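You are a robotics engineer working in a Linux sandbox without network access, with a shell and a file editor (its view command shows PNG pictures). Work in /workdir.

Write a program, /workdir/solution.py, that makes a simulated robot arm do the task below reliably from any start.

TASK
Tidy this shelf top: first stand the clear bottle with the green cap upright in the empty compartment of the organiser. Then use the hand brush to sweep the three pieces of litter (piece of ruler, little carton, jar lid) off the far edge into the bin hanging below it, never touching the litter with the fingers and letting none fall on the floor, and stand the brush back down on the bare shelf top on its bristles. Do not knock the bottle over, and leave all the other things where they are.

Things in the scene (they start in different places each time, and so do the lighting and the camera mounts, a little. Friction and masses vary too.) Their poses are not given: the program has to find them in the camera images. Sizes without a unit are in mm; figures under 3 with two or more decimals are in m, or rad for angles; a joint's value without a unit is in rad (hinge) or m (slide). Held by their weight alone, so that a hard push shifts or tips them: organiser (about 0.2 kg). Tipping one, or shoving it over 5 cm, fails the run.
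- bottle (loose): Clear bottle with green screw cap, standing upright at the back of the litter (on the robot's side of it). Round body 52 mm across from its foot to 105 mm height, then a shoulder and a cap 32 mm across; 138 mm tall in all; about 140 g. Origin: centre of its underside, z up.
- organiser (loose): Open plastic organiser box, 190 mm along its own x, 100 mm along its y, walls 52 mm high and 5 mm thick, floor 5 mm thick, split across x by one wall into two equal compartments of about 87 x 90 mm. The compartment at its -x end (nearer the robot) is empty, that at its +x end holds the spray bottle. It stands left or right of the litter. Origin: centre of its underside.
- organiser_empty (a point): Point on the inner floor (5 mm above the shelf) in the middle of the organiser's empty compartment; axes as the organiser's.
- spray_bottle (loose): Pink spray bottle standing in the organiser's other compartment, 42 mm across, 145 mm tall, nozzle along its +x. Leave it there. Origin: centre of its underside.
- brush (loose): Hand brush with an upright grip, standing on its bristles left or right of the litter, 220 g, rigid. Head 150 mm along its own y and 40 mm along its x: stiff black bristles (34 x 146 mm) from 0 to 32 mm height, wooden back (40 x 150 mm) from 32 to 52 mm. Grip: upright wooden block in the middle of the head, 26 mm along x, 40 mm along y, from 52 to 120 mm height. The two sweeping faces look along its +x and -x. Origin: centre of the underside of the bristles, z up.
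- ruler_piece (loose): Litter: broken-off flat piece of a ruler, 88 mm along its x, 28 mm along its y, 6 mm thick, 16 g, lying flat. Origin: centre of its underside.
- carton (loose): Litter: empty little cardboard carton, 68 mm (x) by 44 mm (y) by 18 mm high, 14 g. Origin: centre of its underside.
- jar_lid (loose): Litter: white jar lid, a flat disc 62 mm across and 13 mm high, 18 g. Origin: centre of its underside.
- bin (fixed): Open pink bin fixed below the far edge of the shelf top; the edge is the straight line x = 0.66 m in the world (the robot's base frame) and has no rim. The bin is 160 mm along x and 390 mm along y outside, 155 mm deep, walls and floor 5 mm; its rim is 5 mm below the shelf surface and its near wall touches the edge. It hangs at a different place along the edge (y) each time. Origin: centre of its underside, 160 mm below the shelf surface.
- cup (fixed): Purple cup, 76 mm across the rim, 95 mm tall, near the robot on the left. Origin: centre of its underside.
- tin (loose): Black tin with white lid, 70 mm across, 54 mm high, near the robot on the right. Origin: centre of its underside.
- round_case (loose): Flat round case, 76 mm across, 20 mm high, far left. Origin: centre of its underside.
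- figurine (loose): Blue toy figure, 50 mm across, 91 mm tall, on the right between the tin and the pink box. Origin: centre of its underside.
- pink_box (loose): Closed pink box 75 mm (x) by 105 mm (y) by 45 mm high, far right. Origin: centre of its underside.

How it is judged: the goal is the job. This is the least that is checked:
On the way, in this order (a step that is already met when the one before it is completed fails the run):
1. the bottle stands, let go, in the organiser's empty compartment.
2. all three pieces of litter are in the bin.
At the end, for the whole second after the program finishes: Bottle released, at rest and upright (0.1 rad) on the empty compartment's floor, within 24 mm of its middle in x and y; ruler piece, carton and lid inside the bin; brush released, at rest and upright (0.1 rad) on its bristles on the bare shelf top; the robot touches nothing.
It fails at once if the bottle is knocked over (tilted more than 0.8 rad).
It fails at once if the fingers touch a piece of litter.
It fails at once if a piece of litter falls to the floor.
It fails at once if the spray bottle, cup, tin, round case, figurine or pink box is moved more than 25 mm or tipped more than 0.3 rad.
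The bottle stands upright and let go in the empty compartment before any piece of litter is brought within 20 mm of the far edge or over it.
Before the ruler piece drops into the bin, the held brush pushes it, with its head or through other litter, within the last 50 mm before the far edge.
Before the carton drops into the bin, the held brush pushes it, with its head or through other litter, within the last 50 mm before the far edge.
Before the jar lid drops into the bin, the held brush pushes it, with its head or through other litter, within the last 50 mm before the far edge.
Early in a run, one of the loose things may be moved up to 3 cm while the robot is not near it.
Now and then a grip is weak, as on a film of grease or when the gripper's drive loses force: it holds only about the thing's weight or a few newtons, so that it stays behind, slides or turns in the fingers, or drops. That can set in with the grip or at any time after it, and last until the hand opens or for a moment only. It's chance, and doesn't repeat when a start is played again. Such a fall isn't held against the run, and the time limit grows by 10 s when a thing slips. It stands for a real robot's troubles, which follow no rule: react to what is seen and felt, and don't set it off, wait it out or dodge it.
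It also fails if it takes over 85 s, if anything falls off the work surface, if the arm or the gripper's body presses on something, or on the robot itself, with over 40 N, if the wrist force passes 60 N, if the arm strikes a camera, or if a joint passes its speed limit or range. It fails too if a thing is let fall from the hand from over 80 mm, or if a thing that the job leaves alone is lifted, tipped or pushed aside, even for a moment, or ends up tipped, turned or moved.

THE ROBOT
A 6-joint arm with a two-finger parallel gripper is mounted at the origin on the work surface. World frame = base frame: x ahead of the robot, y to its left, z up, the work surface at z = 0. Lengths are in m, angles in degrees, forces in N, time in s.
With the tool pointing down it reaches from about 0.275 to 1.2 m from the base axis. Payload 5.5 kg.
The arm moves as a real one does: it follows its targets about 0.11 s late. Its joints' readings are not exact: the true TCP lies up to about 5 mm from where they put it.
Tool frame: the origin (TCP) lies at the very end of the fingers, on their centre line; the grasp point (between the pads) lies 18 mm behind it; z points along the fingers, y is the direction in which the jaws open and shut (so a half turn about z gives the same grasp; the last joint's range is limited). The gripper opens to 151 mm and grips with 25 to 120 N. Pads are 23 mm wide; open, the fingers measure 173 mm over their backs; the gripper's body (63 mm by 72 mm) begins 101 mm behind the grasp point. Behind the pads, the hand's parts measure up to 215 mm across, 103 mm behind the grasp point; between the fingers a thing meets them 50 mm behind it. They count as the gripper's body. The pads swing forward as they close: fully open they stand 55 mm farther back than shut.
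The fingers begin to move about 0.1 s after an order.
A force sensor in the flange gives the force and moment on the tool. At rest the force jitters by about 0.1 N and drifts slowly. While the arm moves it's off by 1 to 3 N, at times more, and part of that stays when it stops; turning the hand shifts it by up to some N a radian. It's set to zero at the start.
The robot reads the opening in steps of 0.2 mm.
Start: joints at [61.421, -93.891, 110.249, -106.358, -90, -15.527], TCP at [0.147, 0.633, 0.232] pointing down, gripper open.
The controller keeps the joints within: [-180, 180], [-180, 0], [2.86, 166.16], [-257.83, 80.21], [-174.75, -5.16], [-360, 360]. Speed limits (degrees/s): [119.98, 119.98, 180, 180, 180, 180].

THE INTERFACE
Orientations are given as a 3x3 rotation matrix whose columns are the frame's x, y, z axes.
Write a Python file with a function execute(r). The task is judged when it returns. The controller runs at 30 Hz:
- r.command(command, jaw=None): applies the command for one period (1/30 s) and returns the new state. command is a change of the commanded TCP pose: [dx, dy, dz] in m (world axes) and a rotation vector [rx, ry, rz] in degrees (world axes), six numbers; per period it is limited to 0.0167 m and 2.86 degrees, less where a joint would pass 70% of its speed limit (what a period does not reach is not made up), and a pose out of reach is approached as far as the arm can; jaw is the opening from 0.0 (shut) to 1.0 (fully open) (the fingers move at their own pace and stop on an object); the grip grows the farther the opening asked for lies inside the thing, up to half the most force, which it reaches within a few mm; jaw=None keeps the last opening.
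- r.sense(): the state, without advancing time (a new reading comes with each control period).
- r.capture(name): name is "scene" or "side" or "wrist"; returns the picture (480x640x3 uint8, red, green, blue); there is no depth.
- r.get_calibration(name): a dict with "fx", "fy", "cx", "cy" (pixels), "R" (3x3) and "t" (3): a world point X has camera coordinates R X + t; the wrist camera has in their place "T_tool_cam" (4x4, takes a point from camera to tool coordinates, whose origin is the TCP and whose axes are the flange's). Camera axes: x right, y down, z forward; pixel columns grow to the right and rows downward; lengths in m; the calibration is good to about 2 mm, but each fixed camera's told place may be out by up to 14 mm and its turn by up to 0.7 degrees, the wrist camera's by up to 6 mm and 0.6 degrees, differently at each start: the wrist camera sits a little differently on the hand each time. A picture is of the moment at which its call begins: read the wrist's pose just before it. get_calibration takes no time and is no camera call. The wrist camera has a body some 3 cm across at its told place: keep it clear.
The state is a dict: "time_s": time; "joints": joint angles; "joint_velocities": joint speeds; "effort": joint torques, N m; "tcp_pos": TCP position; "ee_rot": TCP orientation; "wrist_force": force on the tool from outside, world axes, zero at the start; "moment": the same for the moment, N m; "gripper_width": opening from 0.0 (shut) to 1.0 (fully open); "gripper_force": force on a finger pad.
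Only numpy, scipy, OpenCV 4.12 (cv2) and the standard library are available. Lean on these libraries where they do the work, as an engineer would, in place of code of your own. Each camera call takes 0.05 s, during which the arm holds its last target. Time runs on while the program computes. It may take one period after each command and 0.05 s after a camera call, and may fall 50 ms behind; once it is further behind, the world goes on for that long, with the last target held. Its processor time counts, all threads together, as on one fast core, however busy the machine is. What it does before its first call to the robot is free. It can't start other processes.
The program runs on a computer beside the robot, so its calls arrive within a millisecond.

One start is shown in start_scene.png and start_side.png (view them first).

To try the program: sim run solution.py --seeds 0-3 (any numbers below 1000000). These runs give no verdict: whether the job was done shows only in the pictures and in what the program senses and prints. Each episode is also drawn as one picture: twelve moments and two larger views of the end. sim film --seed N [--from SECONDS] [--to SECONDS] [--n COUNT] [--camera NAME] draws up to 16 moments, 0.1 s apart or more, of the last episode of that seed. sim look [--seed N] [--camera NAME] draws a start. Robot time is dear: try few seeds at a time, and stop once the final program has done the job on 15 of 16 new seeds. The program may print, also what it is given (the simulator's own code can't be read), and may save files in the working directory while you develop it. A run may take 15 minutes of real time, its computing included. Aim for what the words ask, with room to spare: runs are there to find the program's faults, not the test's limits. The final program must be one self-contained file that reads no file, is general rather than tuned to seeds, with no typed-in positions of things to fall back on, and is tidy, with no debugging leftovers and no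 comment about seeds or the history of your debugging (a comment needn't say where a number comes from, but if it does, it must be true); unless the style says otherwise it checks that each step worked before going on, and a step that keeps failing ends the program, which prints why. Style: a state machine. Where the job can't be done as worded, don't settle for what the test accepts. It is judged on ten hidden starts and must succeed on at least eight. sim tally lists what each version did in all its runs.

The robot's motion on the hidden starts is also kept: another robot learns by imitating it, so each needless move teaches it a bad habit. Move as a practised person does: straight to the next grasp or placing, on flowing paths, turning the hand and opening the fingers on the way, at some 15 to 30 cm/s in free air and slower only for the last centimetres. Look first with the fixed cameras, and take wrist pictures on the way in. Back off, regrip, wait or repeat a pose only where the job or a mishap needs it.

View /workdir/start_scene.png

View /workdir/start_side.png

```bash
cd /workdir; ls -la; sim --help; sim run --help; sim look --help; sim film --help; nproc; python3 -V
```

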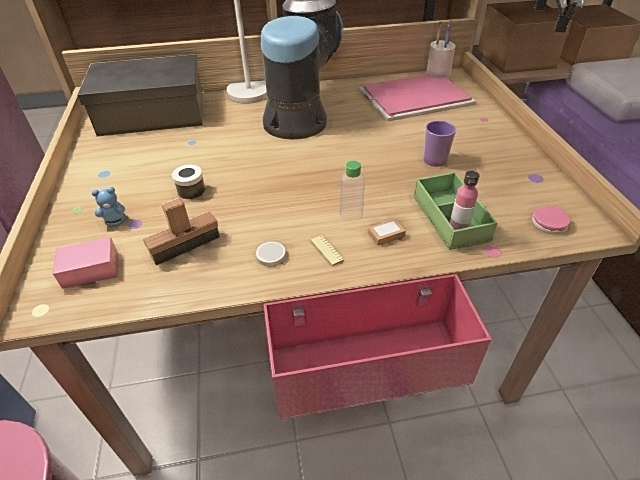

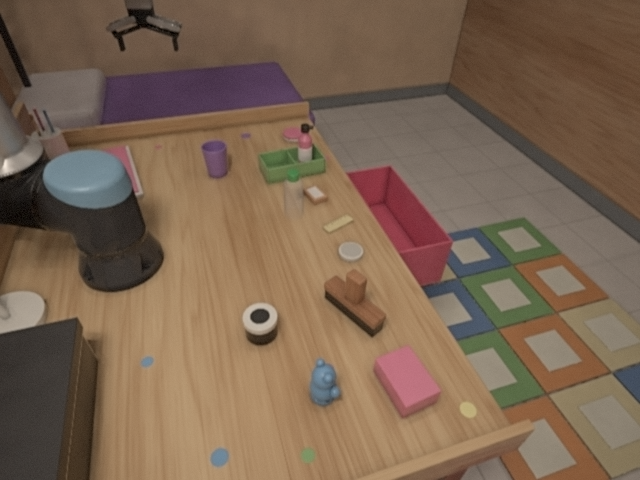

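```text
total 840
drwxr-xr-x  3 agent agent   4096 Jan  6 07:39 .
drwxr-xr-x 23 root  root    4096 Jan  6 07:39 ..
drwxr-xr-x  2 agent agent   4096 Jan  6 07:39 pics
-rw-r--r--  1 agent agent 458969 Jan  1  1970 start_scene.png
-rw-r--r--  1 agent agent 384784 Jan  1  1970 start_side.png
usage: sim [-h] {run,look,film,tally} ...

positional arguments:
  {run,look,film,tally}

options:
  -h, --help            show this help message and exit
usage: sim run [-h] [--seeds SEEDS] [--film] program

positional arguments:
  program

options:
  -h, --help     show this help message and exit
  --seeds SEEDS
  --film
usage: sim look [-h] [--seed SEED] [--camera CAMERA]

options:
  -h, --help       show this help message and exit
  --seed SEED
  --camera CAMERA
usage: sim film [-h] [--seed SEED] [--from START] [--to STOP] [--n N]
                [--camera CAMERA]

options:
  -h, --help       show this help message and exit
  --seed SEED
  --from START
  --to STOP
  --n N
  --camera CAMERA
4
Python 3.13.15
```

```bash
cd /workdir; for s in 0 1 2; do sim look --seed $s; done; sim look --seed 0 --camera wrist; ls pics; python3 -c "import matplotlib" ; pip list 2>/dev/null
```

```text
picture: /workdir/pics/look_1.png
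picture: /workdir/pics/look_2.png
picture: /workdir/pics/look_3.png
picture: /workdir/pics/look_4.png
look_1.png
look_2.png
look_3.png
look_4.png
Traceback (most recent call last):
  File "<string>", line 1, in <module>
    import matplotlib
ModuleNotFoundError: No module named 'matplotlib'
```

View /workdir/pics/look_1.png

View /workdir/pics/look_2.png

View /workdir/pics/look_3.png

View /workdir/pics/look_4.png

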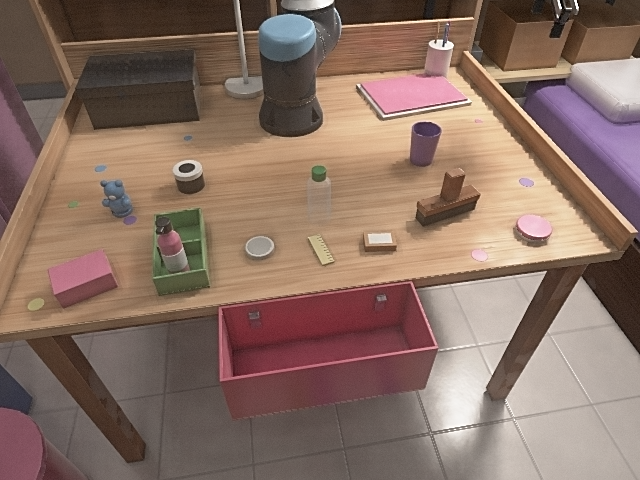

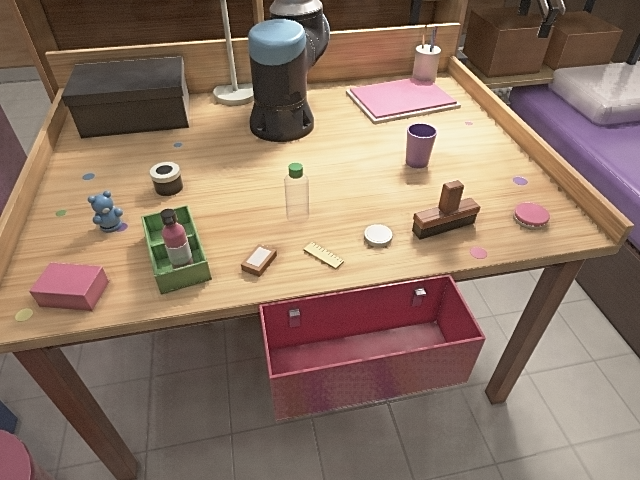

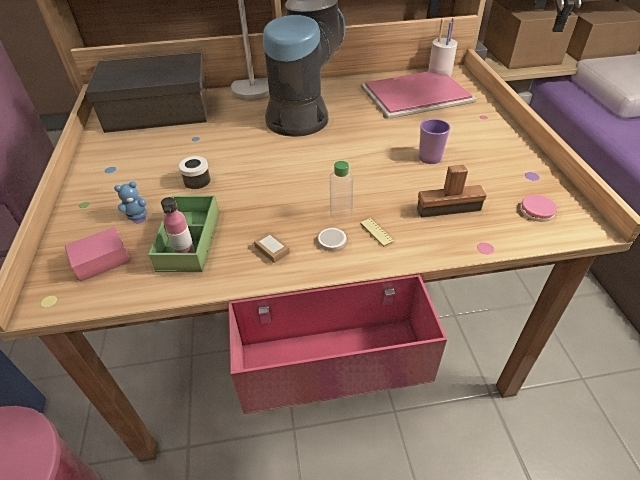

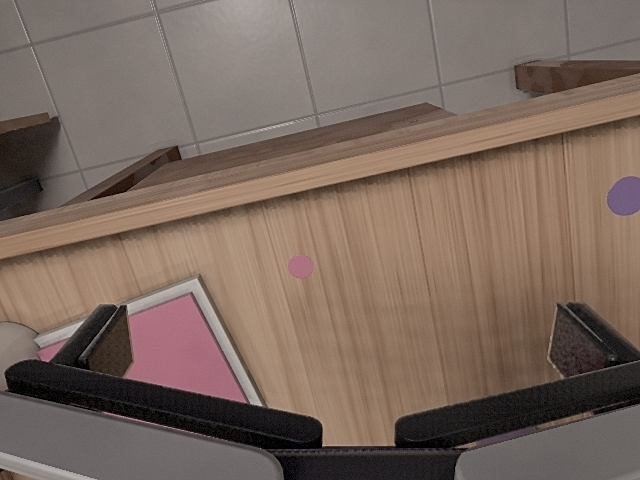

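```bash
cd /workdir; mkdir -p data; cat > grab.py <<'E'
import numpy as np, pickle, time, os
def execute(r):
    s=r.sense()
    d={'state':s}
    for n in ('scene','side','wrist'):
        d[n]=r.capture(n); d[n+'_cal']=r.get_calibration(n)
    k=len([f for f in os.listdir('data') if f.startswith('g')])
    fn='data/g_%d.pkl'%int(d['scene'].sum())
    pickle.dump(d,open(fn,'wb'))
    print(fn)
    np.set_printoptions(precision=4,suppress=True)
    print(s); print(d['scene_cal'],d['side_cal'],d['wrist_cal'])
E
time sim run grab.py --seeds 0-1; ls data
```

```text
seed 0: ran (1.45 s)
  peaks (forces smoothed over 0.04 s; joint_speed as a share of its limit): {'wrist_N': 0.03, 'joint_speed': 0.0}
  printed:
    data/g_107780568.pkl
    {'time_s': 0.0, 'joints': array([  61.4209,  -93.8907,  110.2489, -106.3581,  -90.0001,  -15.5277]), 'joint_velocities': array([ 0.0889, -0.0509, -0.2026, -0.0478, -0.18  , -0.0029]), 'effort': array([  0.0158, -40.3765, -47.1692,  -4.5277,   0.01  ,   0.0063]), 'tcp_pos': array([0.1468, 0.6332, 0.232 ]), 'ee_rot': array([[ 0.2258,  0.9742,  0.    ],
           [ 0.9742, -0.2258, -0.    ],
           [-0.    ,  0.    , -1.    ]]), 'wrist_force': array([0., 0., 0.]), 'moment': array([-0.0001, -0.0009,  0.0005]), 'gripper_force': 0.0, 'gripper_width': 0.9994827586206897}
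    {'fx': 459.56637943896555, 'fy': 459.56637943896555, 'cx': 323.34650556144857, 'cy': 244.40261891284126, 'R': array([[ 0.1754,  0.9844,  0.0095],
           [ 0.6953, -0.1171, -0.7091],
           [-0.697 ,  0.131 , -0.705 ]]), 't': array([-0.1002, -0.3558,  1.3817])} {'fx': 420.7868271037683, 'fy': 420.7868271037683, 'cx': 317.5145357926404, 'cy': 240.99625089492523, 'R': array([[ 0.9543, -0.2987,  0.0001],
           [-0.1939, -0.6196, -0.7606],
           [ 0.2272,  0.7258, -0.6493]]), 't': array([-0.4652,  0.0617,  0.9952])} {'fx': 521.5345778755386, 'fy': 521.5345778755386, 'cx': 316.6228886073858, 'cy': 241.62832847424266, 'T_tool_cam': array([[-0.0002, -0.9442, -0.3293,  0.0889],
           [ 1.    ,  0.0001, -0.0009, -0.0064],
           [ 0.0009, -0.3293,  0.9442, -0.2234],
           [ 0.    ,  0.    ,  0.    ,  1.    ]])}
seed 1: ran (1.45 s)
  peaks (forces smoothed over 0.04 s; joint_speed as a share of its limit): {'wrist_N': 0.03, 'joint_speed': 0.0}
  printed:
    data/g_112002476.pkl
    {'time_s': 0.0, 'joints': array([  61.4211,  -93.8905,  110.2486, -106.3583,  -90.0001,  -15.527 ]), 'joint_velocities': array([-0.0357,  0.037 , -0.176 ,  0.0197,  0.1667,  0.1544]), 'effort': array([  0.0192, -40.3969, -47.1615,  -4.5254,   0.0271,   0.0146]), 'tcp_pos': array([0.1468, 0.6332, 0.232 ]), 'ee_rot': array([[ 0.2258,  0.9742,  0.    ],
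           [ 0.9742, -0.2258,  0.    ],
           [ 0.    ,  0.    , -1.    ]]), 'wrist_force': array([0., 0., 0.]), 'moment': array([0.0099, 0.0066, 0.0037]), 'gripper_force': 0.0, 'gripper_width': 0.9994827586206897}
    {'fx': 459.56637943896555, 'fy': 459.56637943896555, 'cx': 323.34650556144857, 'cy': 244.40261891284126, 'R': array([[ 0.2068,  0.9783,  0.0112],
           [ 0.6768, -0.1348, -0.7238],
           [-0.7065,  0.1573, -0.69  ]]), 't': array([-0.1228, -0.3648,  1.3614])} {'fx': 420.7868271037683, 'fy': 420.7868271037683, 'cx': 317.5145357926404, 'cy': 240.99625089492523, 'R': array([[ 0.946 , -0.3234, -0.0234],
           [-0.2305, -0.62  , -0.75  ],
           [ 0.2281,  0.7149, -0.661 ]]), 't': array([-0.4624,  0.0824,  0.9947])} {'fx': 521.5345778755386, 'fy': 521.5345778755386, 'cx': 316.6228886073858, 'cy': 241.62832847424266, 'T_tool_cam': array([[-0.0002, -0.9442, -0.3293,  0.0889],
           [ 1.    ,  0.0001, -0.0009, -0.0064],
           [ 0.0009, -0.3293,  0.9442, -0.2234],
           [ 0.    ,  0.    ,  0.    ,  1.    ]])}
2 run
g_107780568.pkl
g_112002476.pkl

real	0m1.948s
user	0m0.034s
sys	0m0.000s
```

```bash
cd /workdir; sed -i '/print(s)/d' grab.py; rm data/*; sim run grab.py --seeds 0-23 > g.log; python3 - <<'E'
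import re,os
t=open('g.log').read()
for s,f in re.findall(r'seed (\d+):.*?(data/g_\d+.pkl)',t,re.S): os.rename(f,'data/s%02d.pkl'%int(s))
E
cat > tools.py <<'E'
import numpy as np, cv2, pickle
def load(s): return pickle.load(open('data/s%02d.pkl'%s,'rb'))
def K(c): return np.array([[c['fx'],0,c['cx']],[0,c['fy'],c['cy']],[0,0,1]])
def top(img,c,z=0,res=0.002,x0=0.2,x1=0.86,y0=-0.62,y1=0.62):
    # rows = x, cols = y
    A=np.array([[0,res,x0],[res,0,y0],[0,0,z],[0,0,1]])
    H=K(c)@np.c_[c['R'],c['t']]@A
    return cv2.warpPerspective(img,H,(int((y1-y0)/res),int((x1-x0)/res)),flags=cv2.INTER_LINEAR|cv2.WARP_INVERSE_MAP)
def save(fn,img): cv2.imwrite(fn,img[...,::-1])
E
python3 - <<'E'
from tools import *
for k in range(2):
    ims=[top(load(s)['scene'],load(s)['scene_cal']) for s in range(k*12,k*12+12)]
    save('pics/top%d.png'%k,np.vstack([np.hstack(ims[i*3:i*3+3]) for i in range(4)]))
for s in range(4):
    d=load(s)
    for n in ('scene','side'):
        c=d[n+'_cal']; print(n,-c['R'].T@c['t'])
E
```

View /workdir/pics/top0.png

View /workdir/pics/top1.png

```text
scene [ 1.22792587 -0.12404328  0.72275157]
side [ 0.22975996 -0.82304851  0.69316481]
scene [ 1.23418021 -0.14312026  0.67671531]
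side [ 0.22954984 -0.80955121  0.70854456]
scene [ 1.24467062 -0.11144052  0.70058908]
side [ 0.22803649 -0.80069158  0.73171616]
scene [ 1.24649752 -0.12507451  0.7024431 ]
side [ 0.20912777 -0.79152521  0.69763386]
```

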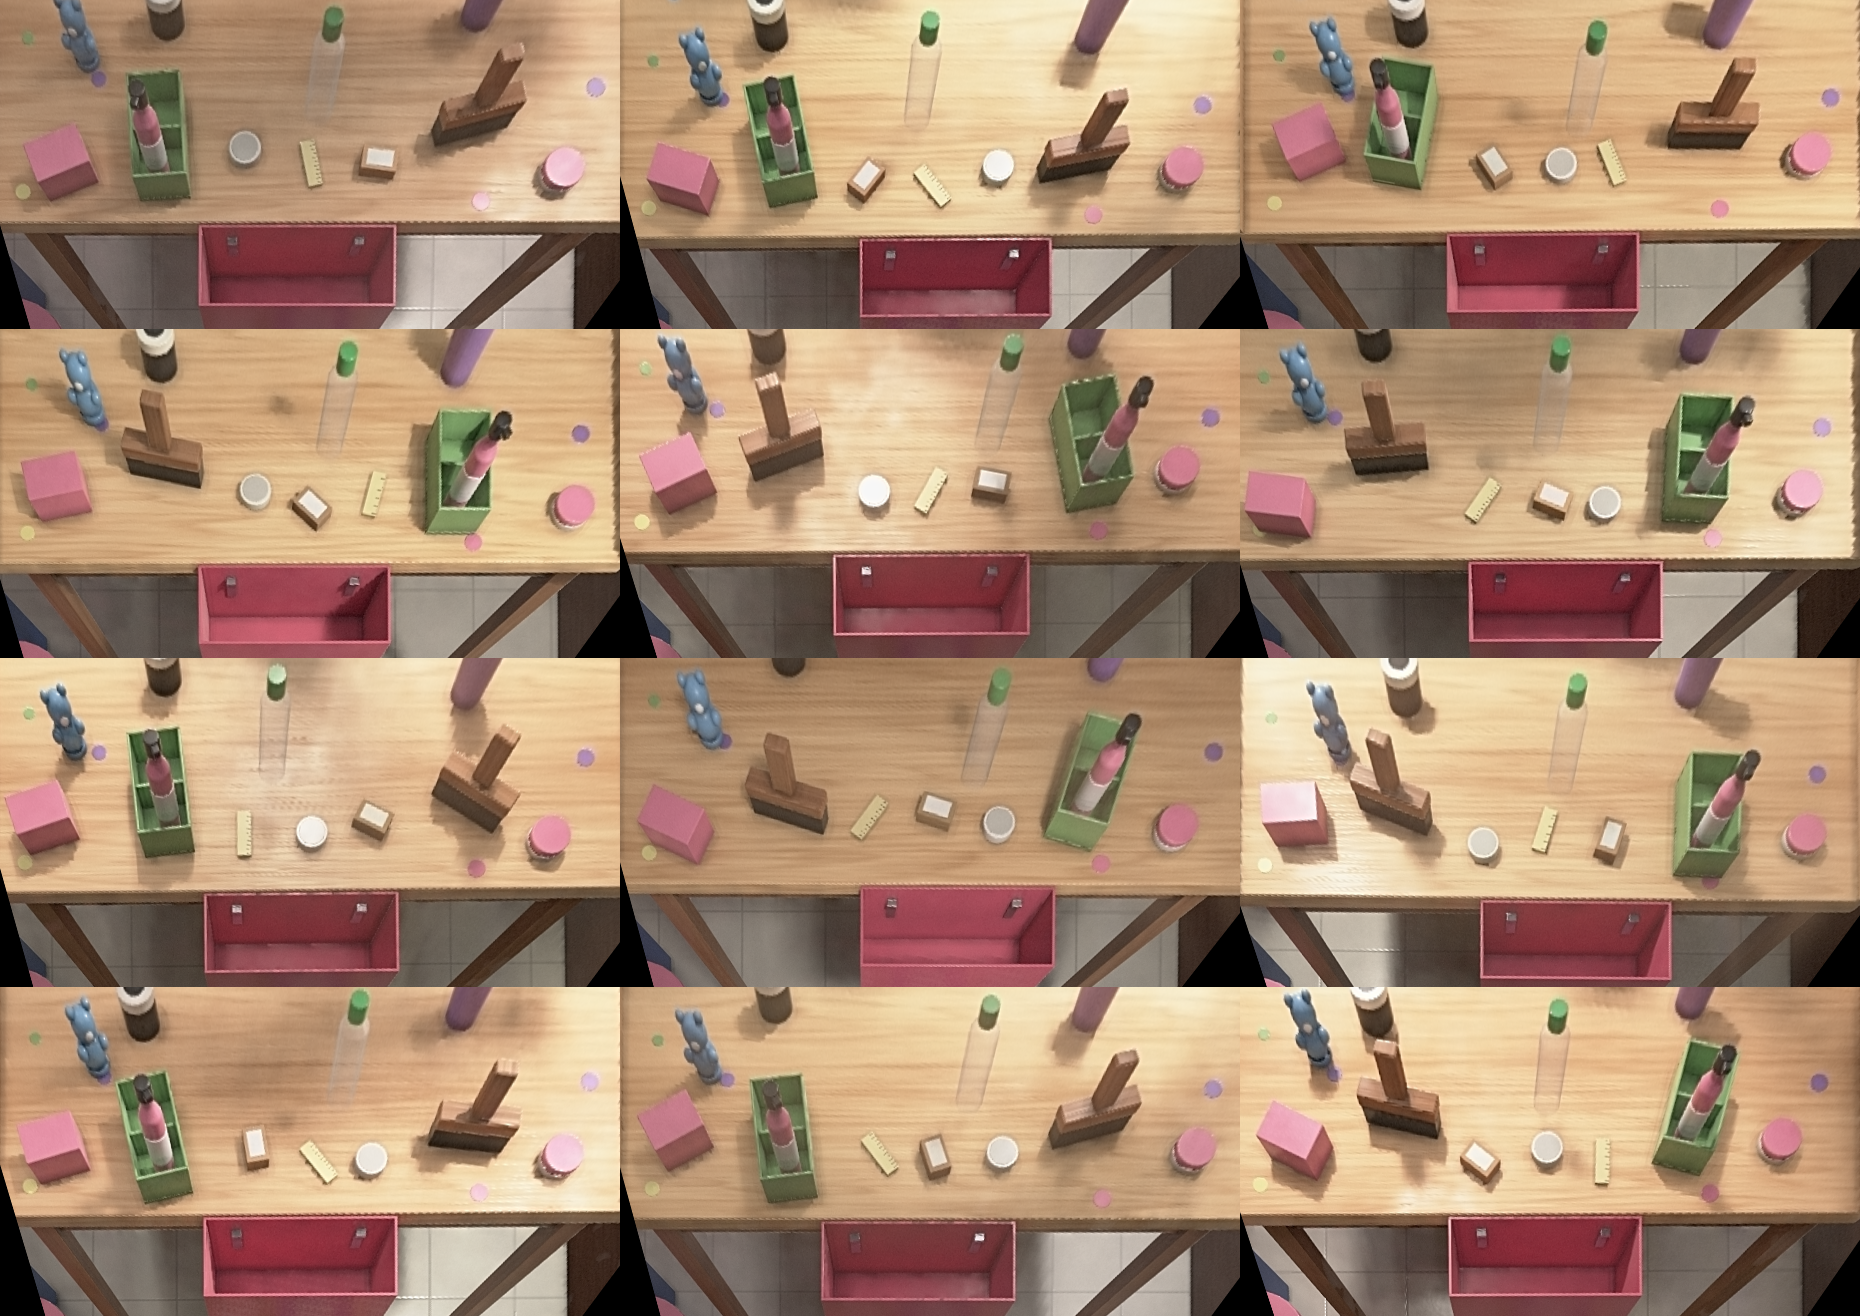

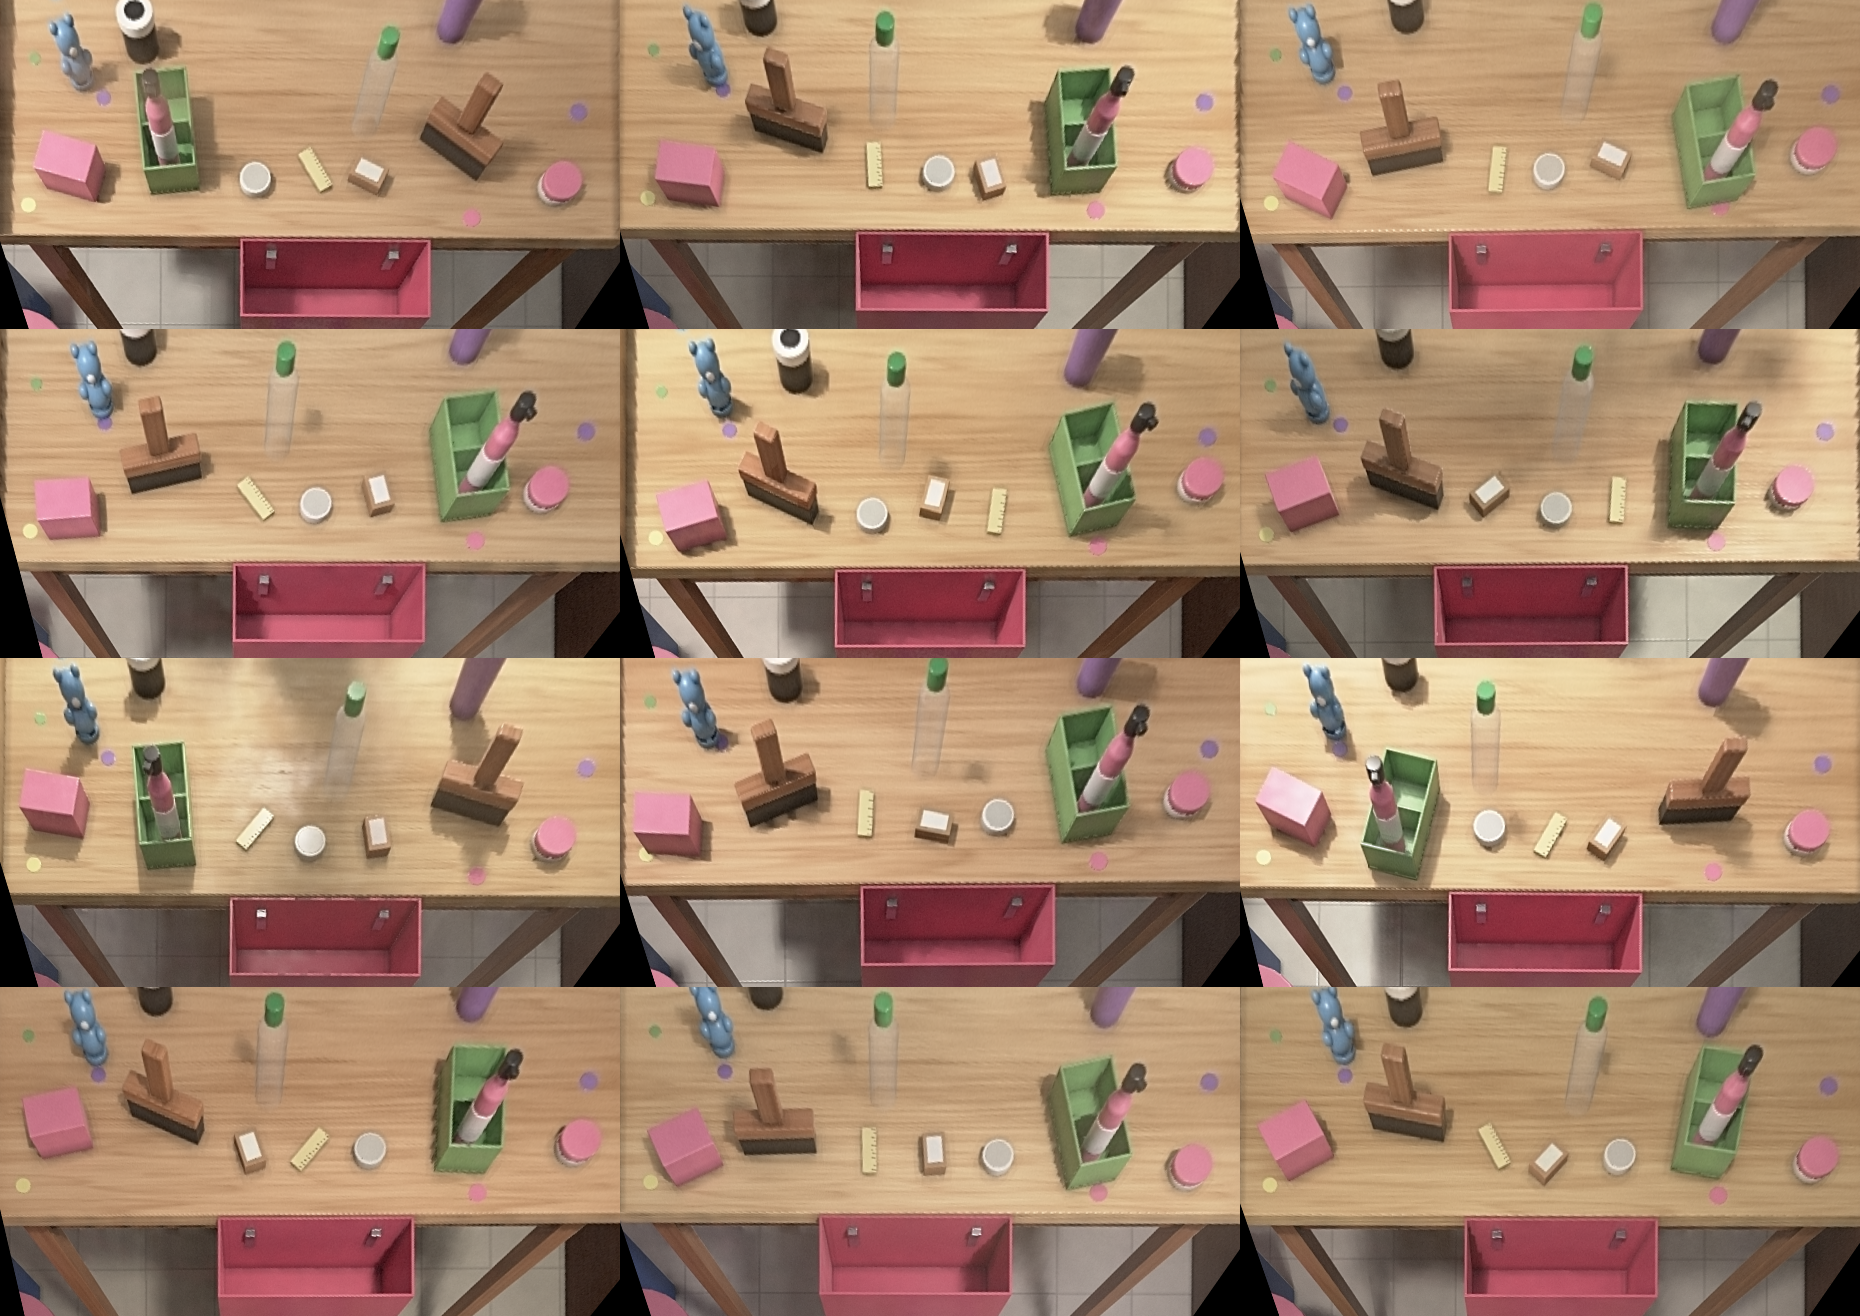

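```bash
cd /workdir; python3 - <<'E'
from tools import *
ims=[cv2.resize(load(s)['scene'][150:320,120:520],None,fx=2.4,fy=2.4,interpolation=cv2.INTER_CUBIC) for s in (4,6,18,7,17,20)]
save('pics/a.png',np.vstack([np.hstack(ims[i*2:i*2+2]) for i in range(3)]))
ims=[load(s)['wrist'][260:] for s in range(12)]
save('pics/b.png',np.vstack([np.hstack(ims[i*3:i*3+3]) for i in range(4)]))
E
```

View /workdir/pics/a.png

View /workdir/pics/b.png

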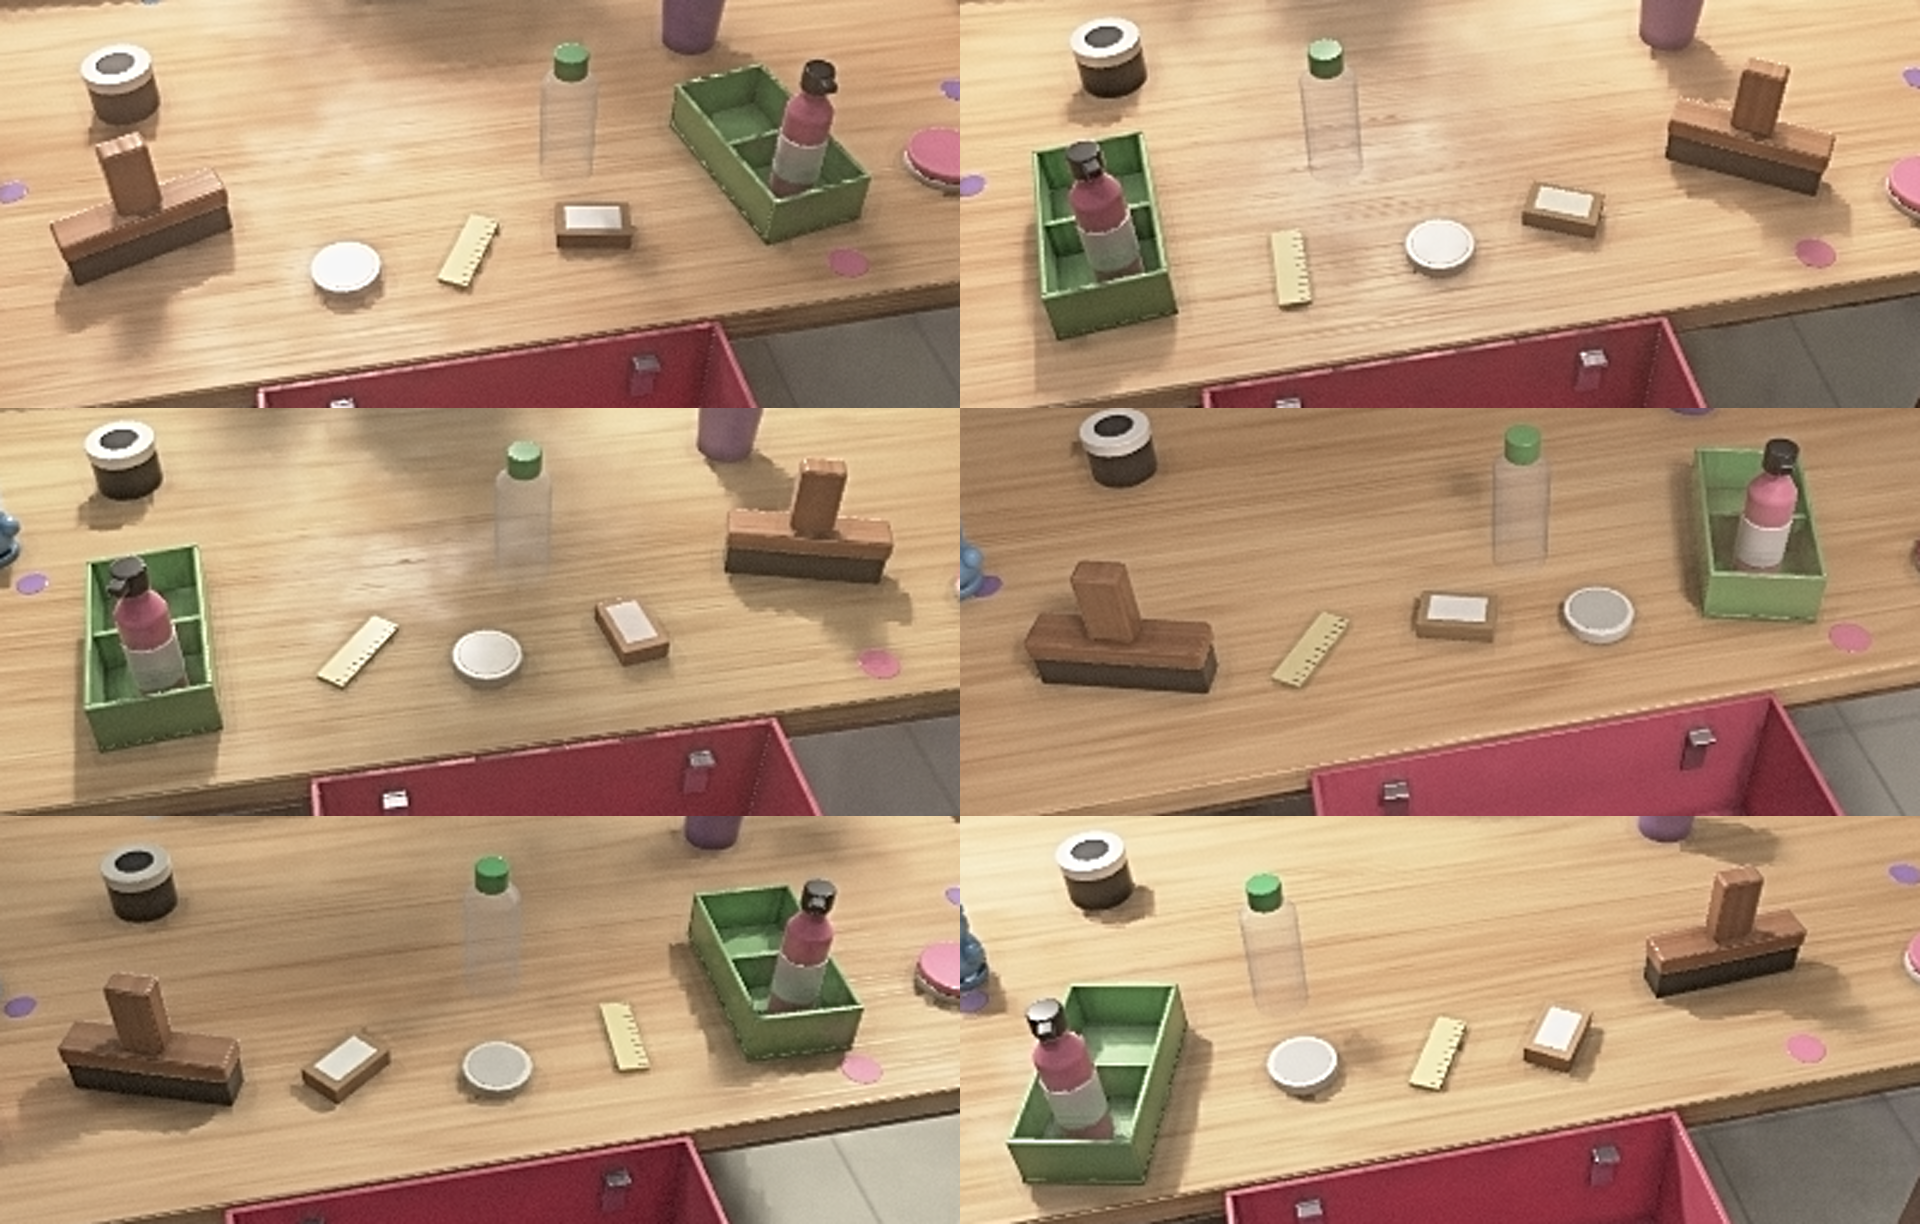

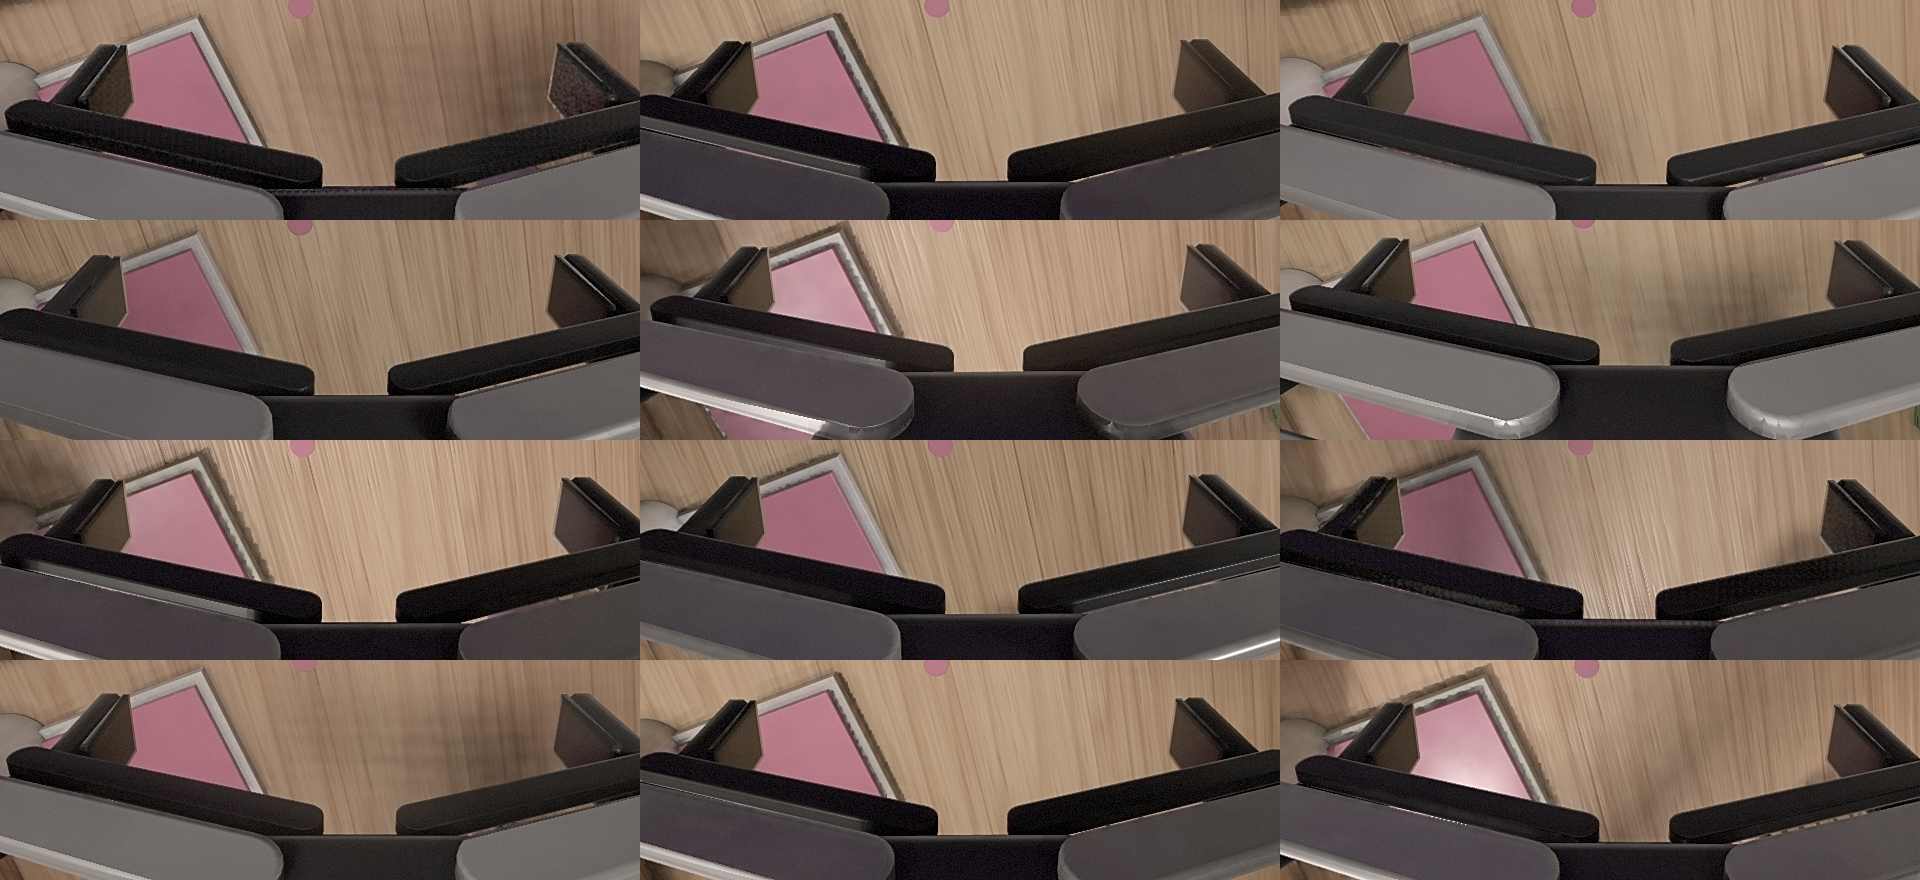

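```bash
cd /workdir; python3 - <<'E'
from tools import *
rows=[]
for s in (1,4,6,7,8,16,17,18,20,13):
    d=load(s); t=top(d['scene'],d['scene_cal'],0.008,0.002,0.42,0.68,-0.42,0.42)
    L=np.log(cv2.GaussianBlur(t,(0,0),1).astype(np.float32)+12)
    u=L[...,0]-L[...,1]; v=L[...,2]-L[...,1]; l=L[...,1]
    def g(a,k):
        q=np.clip((a-np.median(a))*k+128,0,255).astype(np.uint8)
        return np.dstack([q]*3)
    rows.append(np.hstack([t,g(u,600),g(v,400),g(l,150)]))
save('pics/a.png',np.vstack(rows))
d=load(0); c=d['wrist_cal']; T=np.linalg.inv(c['T_tool_cam'])
for z in (-0.055,-0.065,-0.085):
  for y in (-.0755,.0755):
    for x in (.0115,-.0115):
        p=K(c)@(T@[x,y,z,1])[:3]; print(x,y,z,p[:2]/p[2])
m=np.mean([load(s)['wrist'].astype(float) for s in range(24)],0).astype(np.uint8)
w=load(3)['wrist']
save('pics/b.png',cv2.resize(np.vstack([np.hstack([a[280:400,20:180],a[280:400,480:640]]) for a in (m,w)]),None,fx=4,fy=4,interpolation=cv2.INTER_CUBIC))
E
```

View /workdir/pics/a.png

View /workdir/pics/b.png

```text
0.0115 -0.0755 -0.055 [121.63909261 291.35026448]
-0.0115 -0.0755 -0.055 [129.33599804 348.34906169]
0.0115 0.0755 -0.055 [548.5693952  291.44299665]
-0.0115 0.0755 -0.055 [539.42855106 348.47674326]
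0.0115 -0.0755 -0.065 [111.09834313 303.84019641]
-0.0115 -0.0755 -0.065 [119.63016814 363.26754431]
0.0115 0.0755 -0.065 [561.06168031 303.947216  ]
-0.0115 0.0755 -0.065 [550.92965438 363.41245844]
0.0115 -0.0755 -0.085 [ 86.19381524 333.35003905]
-0.0115 -0.0755 -0.085 [ 96.8610835  398.26508668]
0.0115 0.0755 -0.085 [590.58085763 333.49459382]
-0.0115 0.0755 -0.085 [577.91346512 398.45453228]
```

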